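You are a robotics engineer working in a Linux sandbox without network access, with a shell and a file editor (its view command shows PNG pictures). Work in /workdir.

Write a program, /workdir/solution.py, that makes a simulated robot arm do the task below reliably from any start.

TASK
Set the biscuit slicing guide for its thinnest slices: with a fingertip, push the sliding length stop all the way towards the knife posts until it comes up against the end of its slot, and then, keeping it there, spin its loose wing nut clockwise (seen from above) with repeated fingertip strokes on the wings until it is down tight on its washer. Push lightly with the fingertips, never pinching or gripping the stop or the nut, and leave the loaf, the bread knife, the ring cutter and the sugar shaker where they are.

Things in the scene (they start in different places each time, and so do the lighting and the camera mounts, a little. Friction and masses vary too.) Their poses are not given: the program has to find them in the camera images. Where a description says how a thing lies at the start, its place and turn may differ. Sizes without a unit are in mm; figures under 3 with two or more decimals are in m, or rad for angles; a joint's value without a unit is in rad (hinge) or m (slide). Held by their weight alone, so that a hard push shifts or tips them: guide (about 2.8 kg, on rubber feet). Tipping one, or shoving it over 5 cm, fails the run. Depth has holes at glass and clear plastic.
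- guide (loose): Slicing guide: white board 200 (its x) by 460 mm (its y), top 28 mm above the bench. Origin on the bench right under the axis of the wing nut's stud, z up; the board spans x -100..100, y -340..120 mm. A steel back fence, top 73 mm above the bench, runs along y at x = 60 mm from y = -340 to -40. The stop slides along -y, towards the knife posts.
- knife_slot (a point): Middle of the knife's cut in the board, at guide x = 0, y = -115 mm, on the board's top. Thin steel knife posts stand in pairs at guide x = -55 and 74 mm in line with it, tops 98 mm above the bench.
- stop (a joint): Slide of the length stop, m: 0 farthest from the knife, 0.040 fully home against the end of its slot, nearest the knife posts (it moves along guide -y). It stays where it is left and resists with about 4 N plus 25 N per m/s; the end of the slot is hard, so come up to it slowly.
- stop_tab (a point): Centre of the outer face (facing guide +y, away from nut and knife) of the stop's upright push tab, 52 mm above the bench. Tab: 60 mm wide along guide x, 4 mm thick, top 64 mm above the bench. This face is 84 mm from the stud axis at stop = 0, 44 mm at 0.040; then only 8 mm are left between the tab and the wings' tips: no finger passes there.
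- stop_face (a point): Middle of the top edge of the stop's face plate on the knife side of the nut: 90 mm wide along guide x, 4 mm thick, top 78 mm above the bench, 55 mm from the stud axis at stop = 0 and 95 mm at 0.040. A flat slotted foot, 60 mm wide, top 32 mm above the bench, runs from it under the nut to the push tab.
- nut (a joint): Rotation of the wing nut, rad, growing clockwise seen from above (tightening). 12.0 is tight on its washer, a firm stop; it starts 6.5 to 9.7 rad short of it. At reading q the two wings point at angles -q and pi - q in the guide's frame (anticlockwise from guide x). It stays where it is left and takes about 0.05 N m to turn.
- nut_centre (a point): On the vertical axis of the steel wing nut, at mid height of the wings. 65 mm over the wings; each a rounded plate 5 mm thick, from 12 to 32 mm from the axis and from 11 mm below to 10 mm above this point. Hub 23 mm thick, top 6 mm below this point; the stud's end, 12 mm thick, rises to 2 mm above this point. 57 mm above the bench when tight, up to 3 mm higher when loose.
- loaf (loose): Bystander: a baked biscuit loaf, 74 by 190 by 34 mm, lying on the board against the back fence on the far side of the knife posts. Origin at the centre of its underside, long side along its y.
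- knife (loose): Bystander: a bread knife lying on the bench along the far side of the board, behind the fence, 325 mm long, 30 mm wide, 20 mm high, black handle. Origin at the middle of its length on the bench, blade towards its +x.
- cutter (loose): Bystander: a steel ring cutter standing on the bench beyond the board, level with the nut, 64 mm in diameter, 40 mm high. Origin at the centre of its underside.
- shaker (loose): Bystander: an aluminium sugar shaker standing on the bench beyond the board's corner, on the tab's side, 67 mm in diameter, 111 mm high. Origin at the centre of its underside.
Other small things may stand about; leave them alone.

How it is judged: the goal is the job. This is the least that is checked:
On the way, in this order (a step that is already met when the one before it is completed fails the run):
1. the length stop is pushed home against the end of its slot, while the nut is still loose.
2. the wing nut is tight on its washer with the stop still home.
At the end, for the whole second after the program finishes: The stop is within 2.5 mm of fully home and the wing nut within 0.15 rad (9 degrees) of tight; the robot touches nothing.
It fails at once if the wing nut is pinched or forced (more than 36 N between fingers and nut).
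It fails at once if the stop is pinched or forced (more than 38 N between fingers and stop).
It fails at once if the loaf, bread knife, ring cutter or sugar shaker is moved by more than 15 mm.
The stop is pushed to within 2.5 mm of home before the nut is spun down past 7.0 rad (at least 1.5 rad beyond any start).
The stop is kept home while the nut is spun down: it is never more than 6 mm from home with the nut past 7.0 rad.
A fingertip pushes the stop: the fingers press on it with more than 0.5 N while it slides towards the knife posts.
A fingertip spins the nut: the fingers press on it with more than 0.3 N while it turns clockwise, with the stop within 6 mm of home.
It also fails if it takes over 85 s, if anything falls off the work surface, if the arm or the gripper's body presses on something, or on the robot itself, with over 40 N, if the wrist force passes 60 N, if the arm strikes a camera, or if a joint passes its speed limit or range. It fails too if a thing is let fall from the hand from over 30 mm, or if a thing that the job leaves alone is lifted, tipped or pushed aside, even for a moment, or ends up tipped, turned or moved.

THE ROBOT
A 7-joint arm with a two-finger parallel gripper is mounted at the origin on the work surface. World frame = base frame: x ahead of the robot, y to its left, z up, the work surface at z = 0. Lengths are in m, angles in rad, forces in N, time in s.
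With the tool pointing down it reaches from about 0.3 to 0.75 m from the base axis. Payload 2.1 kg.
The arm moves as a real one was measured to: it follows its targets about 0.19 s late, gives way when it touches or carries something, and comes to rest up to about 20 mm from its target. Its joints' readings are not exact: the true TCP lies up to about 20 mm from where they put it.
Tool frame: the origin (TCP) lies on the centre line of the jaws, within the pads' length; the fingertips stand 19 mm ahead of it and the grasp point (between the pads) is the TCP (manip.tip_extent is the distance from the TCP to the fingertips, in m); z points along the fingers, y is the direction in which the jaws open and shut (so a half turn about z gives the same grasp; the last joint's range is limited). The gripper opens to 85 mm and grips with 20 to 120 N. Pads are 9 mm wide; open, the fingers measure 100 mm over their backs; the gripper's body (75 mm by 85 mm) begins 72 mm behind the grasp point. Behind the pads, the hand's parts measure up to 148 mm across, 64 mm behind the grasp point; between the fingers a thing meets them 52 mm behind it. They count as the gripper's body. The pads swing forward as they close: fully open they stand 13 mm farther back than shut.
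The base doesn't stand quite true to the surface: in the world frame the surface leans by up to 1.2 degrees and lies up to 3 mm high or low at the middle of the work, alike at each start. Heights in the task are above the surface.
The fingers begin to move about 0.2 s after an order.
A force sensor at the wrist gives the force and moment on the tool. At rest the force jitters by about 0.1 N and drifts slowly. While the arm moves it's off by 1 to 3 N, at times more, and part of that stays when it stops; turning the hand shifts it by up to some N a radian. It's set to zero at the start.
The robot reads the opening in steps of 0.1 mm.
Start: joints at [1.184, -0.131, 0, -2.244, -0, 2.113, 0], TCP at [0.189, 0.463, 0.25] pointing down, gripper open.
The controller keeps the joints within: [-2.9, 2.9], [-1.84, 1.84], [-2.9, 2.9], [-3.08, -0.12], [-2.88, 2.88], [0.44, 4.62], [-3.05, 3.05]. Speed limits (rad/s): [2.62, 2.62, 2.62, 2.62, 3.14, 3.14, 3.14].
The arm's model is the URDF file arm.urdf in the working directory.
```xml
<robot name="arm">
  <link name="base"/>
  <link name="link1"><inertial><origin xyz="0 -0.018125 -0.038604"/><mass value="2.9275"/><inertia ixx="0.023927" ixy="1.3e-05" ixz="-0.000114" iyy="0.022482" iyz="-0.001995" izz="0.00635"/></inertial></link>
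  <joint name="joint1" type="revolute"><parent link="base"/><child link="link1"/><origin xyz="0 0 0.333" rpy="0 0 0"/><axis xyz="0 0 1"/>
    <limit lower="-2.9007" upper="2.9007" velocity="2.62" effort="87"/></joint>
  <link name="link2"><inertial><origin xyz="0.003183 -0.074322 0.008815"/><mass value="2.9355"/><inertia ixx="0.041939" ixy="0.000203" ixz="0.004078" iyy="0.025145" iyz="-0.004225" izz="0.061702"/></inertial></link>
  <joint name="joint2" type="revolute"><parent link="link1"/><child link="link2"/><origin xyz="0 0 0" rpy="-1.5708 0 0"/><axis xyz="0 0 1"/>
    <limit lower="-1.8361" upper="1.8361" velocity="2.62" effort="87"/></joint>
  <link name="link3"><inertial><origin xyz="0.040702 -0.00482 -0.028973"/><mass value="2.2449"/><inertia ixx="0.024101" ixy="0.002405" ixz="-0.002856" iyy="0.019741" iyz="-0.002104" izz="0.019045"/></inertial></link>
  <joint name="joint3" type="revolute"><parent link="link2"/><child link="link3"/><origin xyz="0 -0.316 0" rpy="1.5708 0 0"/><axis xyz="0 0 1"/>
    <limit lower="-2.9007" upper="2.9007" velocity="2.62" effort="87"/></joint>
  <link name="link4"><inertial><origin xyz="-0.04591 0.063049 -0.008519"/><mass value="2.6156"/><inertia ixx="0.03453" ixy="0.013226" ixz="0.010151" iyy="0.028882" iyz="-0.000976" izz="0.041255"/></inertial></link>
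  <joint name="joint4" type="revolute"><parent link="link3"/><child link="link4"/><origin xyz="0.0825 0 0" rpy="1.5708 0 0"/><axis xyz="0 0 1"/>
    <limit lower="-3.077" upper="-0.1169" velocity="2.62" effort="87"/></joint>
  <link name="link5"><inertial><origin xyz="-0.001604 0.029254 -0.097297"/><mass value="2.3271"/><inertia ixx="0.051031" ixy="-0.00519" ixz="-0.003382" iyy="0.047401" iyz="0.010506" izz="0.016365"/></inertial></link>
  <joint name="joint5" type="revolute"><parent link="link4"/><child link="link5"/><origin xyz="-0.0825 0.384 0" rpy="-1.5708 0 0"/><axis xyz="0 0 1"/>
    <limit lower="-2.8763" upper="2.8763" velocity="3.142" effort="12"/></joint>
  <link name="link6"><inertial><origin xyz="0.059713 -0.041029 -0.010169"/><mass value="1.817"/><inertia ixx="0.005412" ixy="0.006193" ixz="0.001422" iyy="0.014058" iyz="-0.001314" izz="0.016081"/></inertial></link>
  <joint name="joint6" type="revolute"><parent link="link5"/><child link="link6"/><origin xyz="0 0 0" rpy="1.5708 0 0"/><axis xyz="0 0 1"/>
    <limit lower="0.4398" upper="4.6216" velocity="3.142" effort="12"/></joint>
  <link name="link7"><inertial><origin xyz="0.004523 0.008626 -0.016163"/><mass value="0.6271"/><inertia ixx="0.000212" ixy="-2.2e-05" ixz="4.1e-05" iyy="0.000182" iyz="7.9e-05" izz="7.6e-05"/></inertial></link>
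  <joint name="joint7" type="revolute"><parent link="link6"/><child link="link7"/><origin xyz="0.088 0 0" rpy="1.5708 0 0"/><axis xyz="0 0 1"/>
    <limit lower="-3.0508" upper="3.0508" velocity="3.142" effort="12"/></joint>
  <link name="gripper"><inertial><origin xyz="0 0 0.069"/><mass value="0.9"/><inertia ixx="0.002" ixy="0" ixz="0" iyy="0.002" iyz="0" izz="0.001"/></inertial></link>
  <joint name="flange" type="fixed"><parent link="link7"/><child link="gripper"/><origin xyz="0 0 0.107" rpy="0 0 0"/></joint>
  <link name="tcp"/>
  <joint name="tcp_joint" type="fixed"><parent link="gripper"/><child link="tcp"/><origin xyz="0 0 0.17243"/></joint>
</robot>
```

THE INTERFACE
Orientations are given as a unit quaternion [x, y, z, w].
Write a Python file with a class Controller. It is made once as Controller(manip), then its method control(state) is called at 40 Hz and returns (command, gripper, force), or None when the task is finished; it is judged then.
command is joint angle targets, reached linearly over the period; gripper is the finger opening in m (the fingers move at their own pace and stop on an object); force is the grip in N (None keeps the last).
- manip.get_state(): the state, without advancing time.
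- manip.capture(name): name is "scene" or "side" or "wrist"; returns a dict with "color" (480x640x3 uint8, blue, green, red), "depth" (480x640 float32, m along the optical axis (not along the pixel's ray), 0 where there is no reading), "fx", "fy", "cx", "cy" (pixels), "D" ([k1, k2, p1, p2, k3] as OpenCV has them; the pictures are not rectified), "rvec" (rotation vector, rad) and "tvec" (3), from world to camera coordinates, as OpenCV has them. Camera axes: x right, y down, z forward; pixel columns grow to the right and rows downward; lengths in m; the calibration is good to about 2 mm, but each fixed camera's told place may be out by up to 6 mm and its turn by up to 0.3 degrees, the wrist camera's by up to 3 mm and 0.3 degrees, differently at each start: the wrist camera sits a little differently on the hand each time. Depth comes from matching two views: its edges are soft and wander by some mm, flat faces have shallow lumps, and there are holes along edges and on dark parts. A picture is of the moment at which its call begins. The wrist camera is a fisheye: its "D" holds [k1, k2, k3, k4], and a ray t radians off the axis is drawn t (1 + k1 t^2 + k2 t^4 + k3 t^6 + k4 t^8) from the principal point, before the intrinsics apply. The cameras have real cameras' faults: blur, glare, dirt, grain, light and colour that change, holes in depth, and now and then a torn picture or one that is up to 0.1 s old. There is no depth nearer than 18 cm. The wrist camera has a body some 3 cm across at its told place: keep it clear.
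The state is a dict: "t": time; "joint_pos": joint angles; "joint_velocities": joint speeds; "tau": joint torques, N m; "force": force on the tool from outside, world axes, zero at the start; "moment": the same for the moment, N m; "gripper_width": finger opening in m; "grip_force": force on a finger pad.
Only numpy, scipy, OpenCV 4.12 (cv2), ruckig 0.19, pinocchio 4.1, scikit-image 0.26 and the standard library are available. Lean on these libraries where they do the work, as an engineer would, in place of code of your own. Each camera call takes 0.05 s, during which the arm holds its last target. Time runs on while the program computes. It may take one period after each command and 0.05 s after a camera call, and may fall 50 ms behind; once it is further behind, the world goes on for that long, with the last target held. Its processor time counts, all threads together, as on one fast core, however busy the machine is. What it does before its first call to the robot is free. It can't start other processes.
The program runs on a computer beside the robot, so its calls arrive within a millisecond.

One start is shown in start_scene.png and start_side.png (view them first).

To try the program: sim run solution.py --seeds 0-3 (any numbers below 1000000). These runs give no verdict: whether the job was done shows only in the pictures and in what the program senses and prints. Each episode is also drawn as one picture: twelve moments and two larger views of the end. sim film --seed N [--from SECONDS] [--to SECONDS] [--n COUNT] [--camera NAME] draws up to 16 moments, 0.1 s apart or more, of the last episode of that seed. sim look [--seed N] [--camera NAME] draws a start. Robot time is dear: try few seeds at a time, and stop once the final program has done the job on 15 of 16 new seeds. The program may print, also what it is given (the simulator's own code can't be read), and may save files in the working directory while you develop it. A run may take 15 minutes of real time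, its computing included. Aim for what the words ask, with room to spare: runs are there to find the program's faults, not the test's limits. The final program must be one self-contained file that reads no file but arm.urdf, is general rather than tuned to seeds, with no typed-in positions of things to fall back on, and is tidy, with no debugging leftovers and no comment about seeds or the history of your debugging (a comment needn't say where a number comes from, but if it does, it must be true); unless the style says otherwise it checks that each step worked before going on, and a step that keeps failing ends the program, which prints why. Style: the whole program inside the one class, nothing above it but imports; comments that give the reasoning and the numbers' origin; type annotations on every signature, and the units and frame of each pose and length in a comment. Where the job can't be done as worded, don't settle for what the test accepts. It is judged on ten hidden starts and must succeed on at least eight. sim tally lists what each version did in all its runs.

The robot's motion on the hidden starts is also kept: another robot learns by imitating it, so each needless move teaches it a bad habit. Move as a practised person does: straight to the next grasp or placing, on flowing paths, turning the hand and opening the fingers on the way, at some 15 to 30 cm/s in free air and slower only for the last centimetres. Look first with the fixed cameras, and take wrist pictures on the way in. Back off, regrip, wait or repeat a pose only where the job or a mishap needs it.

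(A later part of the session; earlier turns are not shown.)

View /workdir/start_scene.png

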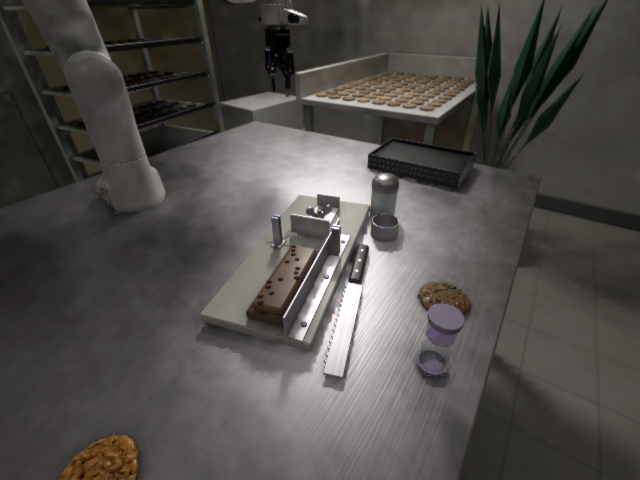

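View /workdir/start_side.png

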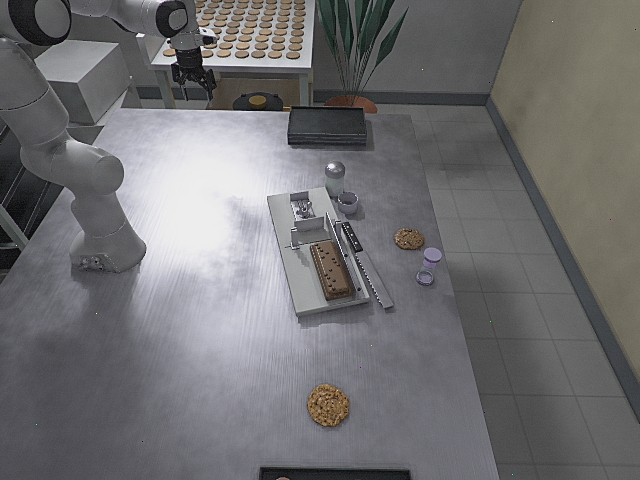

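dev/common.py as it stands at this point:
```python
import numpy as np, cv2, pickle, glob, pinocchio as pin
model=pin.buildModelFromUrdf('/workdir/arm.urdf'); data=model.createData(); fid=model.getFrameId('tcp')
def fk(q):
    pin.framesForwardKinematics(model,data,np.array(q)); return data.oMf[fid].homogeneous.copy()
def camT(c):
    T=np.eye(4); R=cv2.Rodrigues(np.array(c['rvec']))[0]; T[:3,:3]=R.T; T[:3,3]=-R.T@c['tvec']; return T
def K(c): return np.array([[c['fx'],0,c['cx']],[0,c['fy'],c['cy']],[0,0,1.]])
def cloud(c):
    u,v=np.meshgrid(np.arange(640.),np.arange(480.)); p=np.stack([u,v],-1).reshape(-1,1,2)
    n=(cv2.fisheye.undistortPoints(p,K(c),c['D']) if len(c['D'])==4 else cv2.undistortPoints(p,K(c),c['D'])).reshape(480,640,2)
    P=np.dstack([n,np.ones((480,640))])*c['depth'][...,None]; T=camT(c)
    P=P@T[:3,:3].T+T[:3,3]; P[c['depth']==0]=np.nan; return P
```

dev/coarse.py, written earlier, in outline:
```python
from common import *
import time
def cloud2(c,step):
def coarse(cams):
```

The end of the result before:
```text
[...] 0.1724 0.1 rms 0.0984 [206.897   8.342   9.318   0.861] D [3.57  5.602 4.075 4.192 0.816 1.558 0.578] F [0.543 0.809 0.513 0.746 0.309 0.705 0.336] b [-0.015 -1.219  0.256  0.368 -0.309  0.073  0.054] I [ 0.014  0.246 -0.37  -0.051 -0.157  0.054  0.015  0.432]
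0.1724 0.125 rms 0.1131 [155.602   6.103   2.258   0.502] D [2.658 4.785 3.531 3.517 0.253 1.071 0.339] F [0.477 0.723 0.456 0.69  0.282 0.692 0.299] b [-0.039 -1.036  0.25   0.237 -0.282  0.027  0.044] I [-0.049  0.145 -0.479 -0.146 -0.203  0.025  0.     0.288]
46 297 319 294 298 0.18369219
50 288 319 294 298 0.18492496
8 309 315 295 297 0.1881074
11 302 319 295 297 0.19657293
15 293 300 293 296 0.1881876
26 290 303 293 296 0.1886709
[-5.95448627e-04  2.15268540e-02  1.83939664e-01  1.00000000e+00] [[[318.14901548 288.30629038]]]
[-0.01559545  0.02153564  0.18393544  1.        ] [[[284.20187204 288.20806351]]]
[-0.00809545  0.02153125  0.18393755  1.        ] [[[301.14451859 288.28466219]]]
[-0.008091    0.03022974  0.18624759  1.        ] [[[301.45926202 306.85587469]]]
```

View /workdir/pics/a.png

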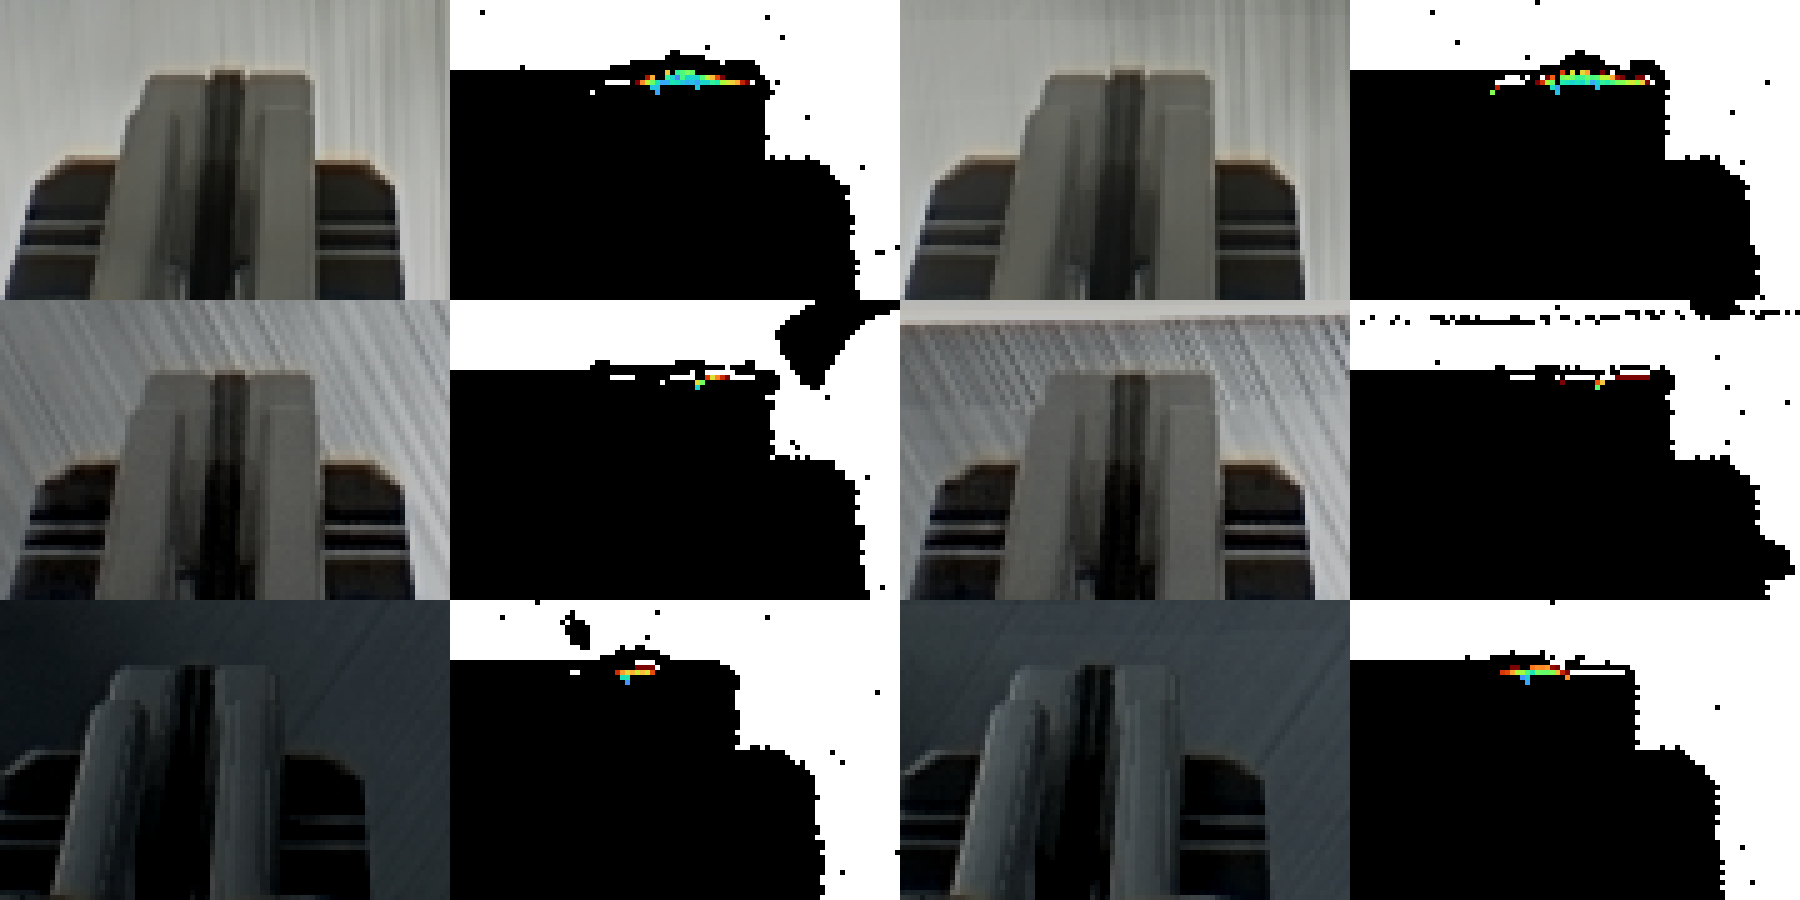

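```bash
cd /workdir/dev; sed -n '1,/^    D.append/p' id.py > id2.py; cat >> id2.py <<'E'
for off in (0,.1,.1724):
 for dl in (.025,.05,.0625,.075,.1):
  A=[];B=[]
  for t,q,v,tau,c,a,J,g,Ma in D:
    cd=np.stack([np.interp(t-dl,t+.025,c[:,j]) for j in range(7)],1); e=cd-q
    for i in range(20,len(t)):
        Jl=J[i][:3]+np.cross(J[i][3:].T,[0,0,off]).T; Ja=J[i][3:]
        L=Jl.T@Jl; R=Ja.T@Ja
        A.append(np.c_[L@e[i],R@e[i],-L@v[i],-R@v[i],np.diag(e[i]),-np.diag(v[i]),np.eye(7)]); B.append((tau-g)[i])
  A=np.vstack(A);B=np.concatenate(B); x=np.linalg.lstsq(A,B,rcond=None)[0]
  print(off,dl,'rms',np.std(A@x-B).round(4),x[:4],'K',x[4:11],'D',x[11:18],'b',x[18:25])
for t,q,v,tau,c,a,J,g,Ma in D:
  r=tau-g-Ma
  for j in range(7):
    p=v[:,j]>.012; n=v[:,j]<-.012; sl=abs(v[:,j])<.15
    print(j,'+',np.median(r[p&sl,j]).round(2) if p.any() else None,'-',np.median(r[n&sl,j]).round(2) if n.any() else None,end=' | ')
  print()
E
python id2.py
```

```text
0 0.025 rms 0.198 [228.753   2.554  25.53    0.316] K [49.959 43.392 50.212 23.114 32.781 30.568 17.748] D [ 7.781  7.648  3.764  5.792 15.296  4.528  2.435] b [-0.309 -0.204 -0.249  0.193  0.018  0.023 -0.078]
0 0.05 rms 0.172 [280.928   3.661  27.919   0.597] K [51.861 46.08  48.952 24.232 33.208 31.726 17.982] D [ 6.603  7.879  2.544  5.863 11.673  4.286  1.98 ] b [-0.358  0.037 -0.315  0.045 -0.008 -0.031 -0.073]
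0 0.0625 rms 0.1706 [307.034   4.365  28.191   0.742] K [52.152 47.281 48.118 24.491 33.453 32.125 17.771] D [5.888 7.915 1.768 5.77  9.707 4.063 1.707] b [-0.387  0.158 -0.348 -0.032 -0.022 -0.06  -0.071]
0 0.075 rms 0.179 [333.251   5.215  27.935   0.892] K [51.954 48.355 47.028 24.529 33.802 32.393 17.324] D [5.1   7.914 0.773 5.601 7.502 3.791 1.411] b [-0.42   0.279 -0.381 -0.111 -0.036 -0.091 -0.07 ]
0 0.1 rms 0.2226 [374.158   6.961  24.468   1.112] K [50.404 50.079 44.514 24.03  34.553 32.518 16.127] D [ 3.449  7.666 -1.561  5.003  3.202  3.067  0.832] b [-0.481  0.475 -0.433 -0.241 -0.063 -0.142 -0.07 ]
0.1 0.025 rms 0.1542 [270.717   7.667  30.126   1.04 ] K [43.055 35.853 48.935 23.468 34.561 28.431 14.212] D [ 6.822  6.881  5.408  5.729 10.412  3.73   1.982] b [-0.317 -0.161 -0.195  0.178  0.021  0.033 -0.082]
0.1 0.05 rms 0.1034 [334.608   9.924  32.941   1.396] K [45.104 37.236 47.312 23.962 34.473 29.301 13.408] D [5.806 7.191 4.117 5.62  8.012 3.419 1.472] b [-0.361  0.104 -0.255  0.016  0.006 -0.023 -0.079]
0.1 0.0625 rms 0.0919 [367.311  11.197  33.305   1.559] K [45.543 37.844 46.339 23.822 34.436 29.576 12.682] D [5.179 7.313 3.323 5.425 6.686 3.174 1.189] b [-0.387  0.239 -0.286 -0.069 -0.003 -0.053 -0.078]
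0.1 0.075 rms 0.0986 [400.614  12.621  33.05    1.719] K [45.566 38.38  45.115 23.404 34.453 29.725 11.722] D [4.482 7.431 2.285 5.149 5.185 2.884 0.895] b [-0.418  0.377 -0.317 -0.159 -0.012 -0.084 -0.078]
0.1 0.1 rms 0.1578 [454.831  15.234  29.047   1.892] K [44.426 39.484 42.505 21.95  34.614 29.74   9.746] D [ 2.998  7.52  -0.109  4.365  2.137  2.173  0.374] b [-0.476  0.61  -0.369 -0.31  -0.029 -0.139 -0.078]
0.1724 0.025 rms 0.1396 [290.735  10.822  32.046   1.463] K [39.15  28.958 48.949 25.318 35.81  24.676 12.04 ] D [6.252 6.17  6.144 5.843 4.935 2.663 1.715] b [-0.295 -0.153 -0.147  0.187  0.014  0.035 -0.085]
0.1724 0.05 rms 0.0788 [358.39   13.75   34.724   1.85 ] K [41.083 28.925 47.41  25.762 35.092 24.766 10.635] D [5.317 6.476 4.751 5.606 3.523 2.228 1.178] b [-0.329  0.111 -0.197  0.027  0.007 -0.022 -0.082]
0.1724 0.0625 rms 0.0629 [392.964  15.345  34.947   2.016] K [41.463 28.832 46.499 25.547 34.712 24.655  9.622] D [4.734 6.624 3.908 5.331 2.737 1.939 0.894] b [-0.351  0.247 -0.223 -0.058  0.004 -0.052 -0.082]
0.1724 0.075 rms 0.0732 [427.968  17.074  34.494   2.17 ] K [41.434 28.68  45.346 25.025 34.33  24.416  8.389] D [4.084 6.785 2.804 4.967 1.864 1.615 0.607] b [-0.376  0.385 -0.249 -0.146 -0.    -0.083 -0.082]
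0.1724 0.1 rms 0.1449 [484.615  20.104  29.922   2.29 ] K [40.175 28.74  42.921 23.281 33.767 23.851  6.037] D [2.697 7.036 0.295 4.007 0.02  0.915 0.132] b [-0.426  0.616 -0.293 -0.295 -0.008 -0.137 -0.083]
0 + 0.56 - -1.04 | 1 + -0.44 - -2.55 | 2 + 0.72 - -0.67 | 3 + 1.69 - -0.2 | 4 + None - -0.73 | 5 + 0.91 - None | 6 + 0.43 - -0.44 | 
0 + 0.56 - -1.08 | 1 + -0.4 - -2.6 | 2 + 0.71 - -0.72 | 3 + 1.64 - -0.21 | 4 + None - None | 5 + 0.89 - -0.63 | 6 + 0.44 - -0.44 | 
0 + 0.52 - -1.14 | 1 + -0.63 - -3.09 | 2 + 0.7 - -0.67 | 3 + 1.78 - -0.13 | 4 + None - None | 5 + 0.97 - -0.53 | 6 + 0.44 - -0.45 |
```

```bash
cd /workdir/dev; cat > fine.py <<'E'
from common import *
from coarse import coarse
from scipy.optimize import least_squares
import time
RAYS={}
def rays(c):
    k=c['fx']
    if k not in RAYS:
        v,u=np.mgrid[0:480:2,0:640:2]; p=np.stack([u,v],-1).astype(float).reshape(-1,1,2)
        n=cv2.fisheye.undistortPoints(p,K(c),c['D']).reshape(240,320,2); RAYS[k]=np.dstack([n,np.ones((240,320))])
    return RAYS[k]
def pts(c,G):
    T=np.linalg.inv(G)@camT(c); d=c['depth'][::2,::2]
    P=(rays(c)*d[...,None])@T[:3,:3].T+T[:3,3]; P[d==0]=-1; return P
def se3(w,t):
    T=np.eye(4); T[:3,:3]=pin.exp3(np.array(w,float)); T[:3,3]=t; return T
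def level(c,G):
    P=pts(c,G).reshape(-1,3); P=P[(abs(P[:,0])<.085)&(abs(P[:,0])>.036)&(P[:,1]>-.03)&(P[:,1]<.105)]
    A=np.c_[P[:,:2],np.ones(len(P))]; pl=np.array([0,0,np.median(P[:,2])])
    for tol in(.008,.004,.002,.0015):
        k=abs(P[:,2]-A@pl)<tol; pl=np.linalg.lstsq(A[k],P[k,2],rcond=None)[0]
    return G@se3([pl[1],-pl[0],0],[0,0,pl[2]-.028])
def fine(c,G):
    G=level(c,G); P=pts(c,G)
    m=((abs(P[...,2]-.029)<.006)&(abs(P[...,0])<.14)&(P[...,1]<.16)).astype(np.uint8)
    m=cv2.morphologyEx(m,cv2.MORPH_OPEN,np.ones((3,3)))
    cs,_=cv2.findContours(m,cv2.RETR_EXTERNAL,cv2.CHAIN_APPROX_NONE); u=max(cs,key=cv2.contourArea)[:,0]
    E=P[u[:,1],u[:,0],:2]; E=E[(E[:,1]>-.03)&(u[:,1]>0)]
    def res(x):
        Q=(E-x[:2])@np.array([[np.cos(x[2]),-np.sin(x[2])],[np.sin(x[2]),np.cos(x[2])]])
        return np.maximum(abs(Q[:,0])-.1,Q[:,1]-.12)
    x=np.zeros(3)
    for fs,l in((.005,'soft_l1'),(.0015,'cauchy')): x=least_squares(res,x,loss=l,f_scale=fs,x_scale=[1,1,10],xtol=1e-3,ftol=1e-4).x
    r=res(x); G=level(c,G@se3([0,0,x[2]],[x[0],x[1],0])); P=pts(c,G).reshape(-1,3)
    rr=np.hypot(P[:,0],P[:,1]); W=P[(rr>.014)&(rr<.035)&(P[:,2]>.052)]
    H=P[(rr<.014)&(P[:,2]>.045)]; Tb=P[(abs(P[:,0])<.035)&(P[:,1]>.036)&(P[:,1]<.095)&(P[:,2]>.056)]
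    a=np.angle(np.sum((W[:,0]+1j*W[:,1])**2))/2
    return G,dict(inl=(abs(r)<.002).mean(),med=np.median(r)*1e3,n=len(r),a=np.degrees(a),nW=len(W),hub=H.mean(0)*1e3,tab=np.percentile(Tb[:,1],[10,50,90])*1e3 if len(Tb) else 0,top=np.percentile(Tb[:,2],80)*1e3 if len(Tb) else 0),P
if __name__=='__main__':
  np.set_printoptions(precision=1,suppress=True,linewidth=220); rows=[]
  for f in sorted(glob.glob('../data/ex_*')):
    b,log,pics,cams=pickle.load(open(f,'rb')); G0=se3([0,0,b[3]],[b[1],b[2],0]); r=[]
    for c in pics:
        t=time.process_time(); G,i,P=fine(c,G0); t=time.process_time()-t
        D=np.linalg.inv(G0)@G; print(D[:3,3]*1e3,np.degrees(pin.log3(D[:3,:3])),{k:np.round(v,2).tolist() for k,v in i.items()},'%.3f'%t)
        im=np.zeros((300,300,3),np.uint8); P=P[np.argsort(P[:,2])]; ij=np.round(np.c_[.14-P[:,1],P[:,0]+.11]*1363).astype(int); k=((ij>=0)&(ij<300)).all(1)
        col=cv2.applyColorMap(np.clip(P[k,2]/.08*255,0,255).astype(np.uint8),cv2.COLORMAP_TURBO)[:,0]
        im[ij[k,0],ij[k,1]]=col; im=cv2.dilate(im,np.ones((2,2))); cv2.circle(im,(150,191),44,(255,255,255)); r.append(im)
    rows.append(np.hstack(r))
  cv2.imwrite('../pics/a.png',np.vstack(rows))
  for f in sorted(glob.glob('../data/start*')):
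    d=pickle.load(open(f,'rb'))['wrist']['depth']; print(np.argmax((d[270:330,340:400]==0).mean(1)>.8)+270, np.argmax((d[300:304,180:260]>0).mean(0)>.7)+180)
E
OMP_NUM_THREADS=1 python fine.py 2>&1 | grep -v -i warn
```

View /workdir/pics/a.png

```text
  return G,dict(inl=(abs(r)<.002).mean(),med=np.median(r)*1e3,n=len(r),a=np.degrees(a),nW=len(W),hub=H.mean(0)*1e3,tab=np.percentile(Tb[:,1],[10,50,90])*1e3 if len(Tb) else 0,top=np.percentile(Tb[:,2],80)*1e3 if len(Tb) else 0),P
  ret = um.true_divide(
[ 17.7 -13.9   9.9] [ 0.1 -1.1 -0.9] {'inl': 0.55, 'med': -1.74, 'n': 295, 'a': -85.47, 'nW': 80, 'hub': [-0.65, 1.66, 54.93], 'tab': [71.03, 72.21, 73.99], 'top': 62.76} 0.021
[ 15.7 -12.7   9.7] [ 0.1 -1.1 -0.4] {'inl': 0.67, 'med': -1.23, 'n': 350, 'a': -85.77, 'nW': 133, 'hub': [0.22, 1.3, 55.6], 'tab': [70.56, 71.85, 73.92], 'top': 63.66} 0.015
[ 15.9 -11.6   9.6] [ 0.2 -1.1 -0.2] {'inl': 0.54, 'med': -1.71, 'n': 530, 'a': -84.01, 'nW': 14, 'hub': [-1.57, 4.16, 52.58], 'tab': [70.52, 71.9, 74.35], 'top': 63.95} 0.014
[ 13.5 -19.2   9.3] [-0.  -1.1 -2.3] {'inl': 0.39, 'med': -2.45, 'n': 401, 'a': -86.69, 'nW': 200, 'hub': [0.69, 3.07, 56.73], 'tab': [58.9, 76.45, 78.85], 'top': 64.76} 0.015
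[14.5  3.6  8.7] [-0.4 -1.1 -2.4] {'inl': 0.21, 'med': -28.73, 'n': 306, 'a': 88.73, 'nW': 189, 'hub': [nan, nan, nan], 'tab': 0, 'top': 0} 0.013
[  6.5 -63.1   8.9] [-0.2 -1.1 -6.1] {'inl': 0.2, 'med': -4.38, 'n': 410, 'a': 75.75, 'nW': 109, 'hub': [nan, nan, nan], 'tab': [46.15, 53.74, 67.32], 'top': 68.24} 0.016
[26.8  3.1 12.9] [ 0.7 -1.5  0.3] {'inl': 0.45, 'med': -2.88, 'n': 369, 'a': 62.61, 'nW': 120, 'hub': [-3.22, 2.8, 55.02], 'tab': [68.19, 69.38, 71.03], 'top': 62.83} 0.013
[21.   3.  12.2] [ 0.7 -1.4  0.4] {'inl': 0.48, 'med': -2.25, 'n': 436, 'a': 61.86, 'nW': 163, 'hub': [-0.21, 2.15, 55.42], 'tab': [68.07, 69.38, 71.59], 'top': 63.29} 0.014
[19.   3.8 11.8] [ 0.8 -1.4  0. ] {'inl': 0.55, 'med': -1.36, 'n': 457, 'a': 63.22, 'nW': 54, 'hub': [0.45, 3.4, 53.76], 'tab': [67.51, 68.72, 70.89], 'top': 63.66} 0.015
[ 16.  -47.   11.6] [ 0.7 -1.4 -4.6] {'inl': 0.19, 'med': -1.93, 'n': 497, 'a': -70.76, 'nW': 186, 'hub': [nan, nan, nan], 'tab': [39.36, 57.52, 75.78], 'top': 67.84} 0.015
[ 15.3 -86.8  11.8] [ 0.5 -1.4 -5.3] {'inl': 0.2, 'med': -5.72, 'n': 370, 'a': 89.53, 'nW': 369, 'hub': [nan, nan, nan], 'tab': [62.68, 66.0, 69.91], 'top': 68.4} 0.016
[  7.4 -68.7  11.2] [  0.6  -1.4 -10.6] {'inl': 0.11, 'med': -6.38, 'n': 511, 'a': 0.35, 'nW': 32, 'hub': [-4.1, 4.68, 62.18], 'tab': [47.13, 69.77, 78.05], 'top': 67.23} 0.017
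[ 17.  -10.   13.7] [-0.2 -1.5 -0.7] {'inl': 0.64, 'med': -1.45, 'n': 294, 'a': -29.21, 'nW': 94, 'hub': [1.52, 3.11, 54.63], 'tab': [76.04, 77.24, 78.76], 'top': 62.79} 0.013
[16.6 -8.5 13.4] [-0.1 -1.6 -0.1] {'inl': 0.7, 'med': -1.25, 'n': 350, 'a': -30.61, 'nW': 149, 'hub': [0.74, 2.5, 55.04], 'tab': [75.3, 76.7, 78.75], 'top': 63.46} 0.014
[15.3 -7.3 13.4] [-0.1 -1.6 -0.2] {'inl': 0.73, 'med': -1.24, 'n': 411, 'a': -43.11, 'nW': 3, 'hub': [-0.51, 9.61, 50.48], 'tab': [75.2, 76.32, 78.38], 'top': 63.92} 0.014
[ 13.  -20.3  12.9] [-0.3 -1.5 -2.3] {'inl': 0.41, 'med': -2.17, 'n': 390, 'a': -45.27, 'nW': 359, 'hub': [1.69, 7.77, 54.94], 'tab': [60.65, 63.55, 68.78], 'top': 84.66} 0.013
[ 10.7 -84.6  12.5] [-0.6 -1.4 -2.8] {'inl': 0.27, 'med': -4.18, 'n': 344, 'a': 2.38, 'nW': 391, 'hub': [-0.51, 12.82, 67.44], 'tab': [61.01, 65.36, 70.19], 'top': 68.9} 0.015
[ 10.  -98.3  12.5] [-0.5 -1.4 -2.3] {'inl': 0.15, 'med': -1.28, 'n': 540, 'a': 0.0, 'nW': 0, 'hub': [nan, nan, nan], 'tab': [76.15, 82.55, 93.43], 'top': 68.01} 0.014
305 180
303 180
301 202
295 205
297 205
```

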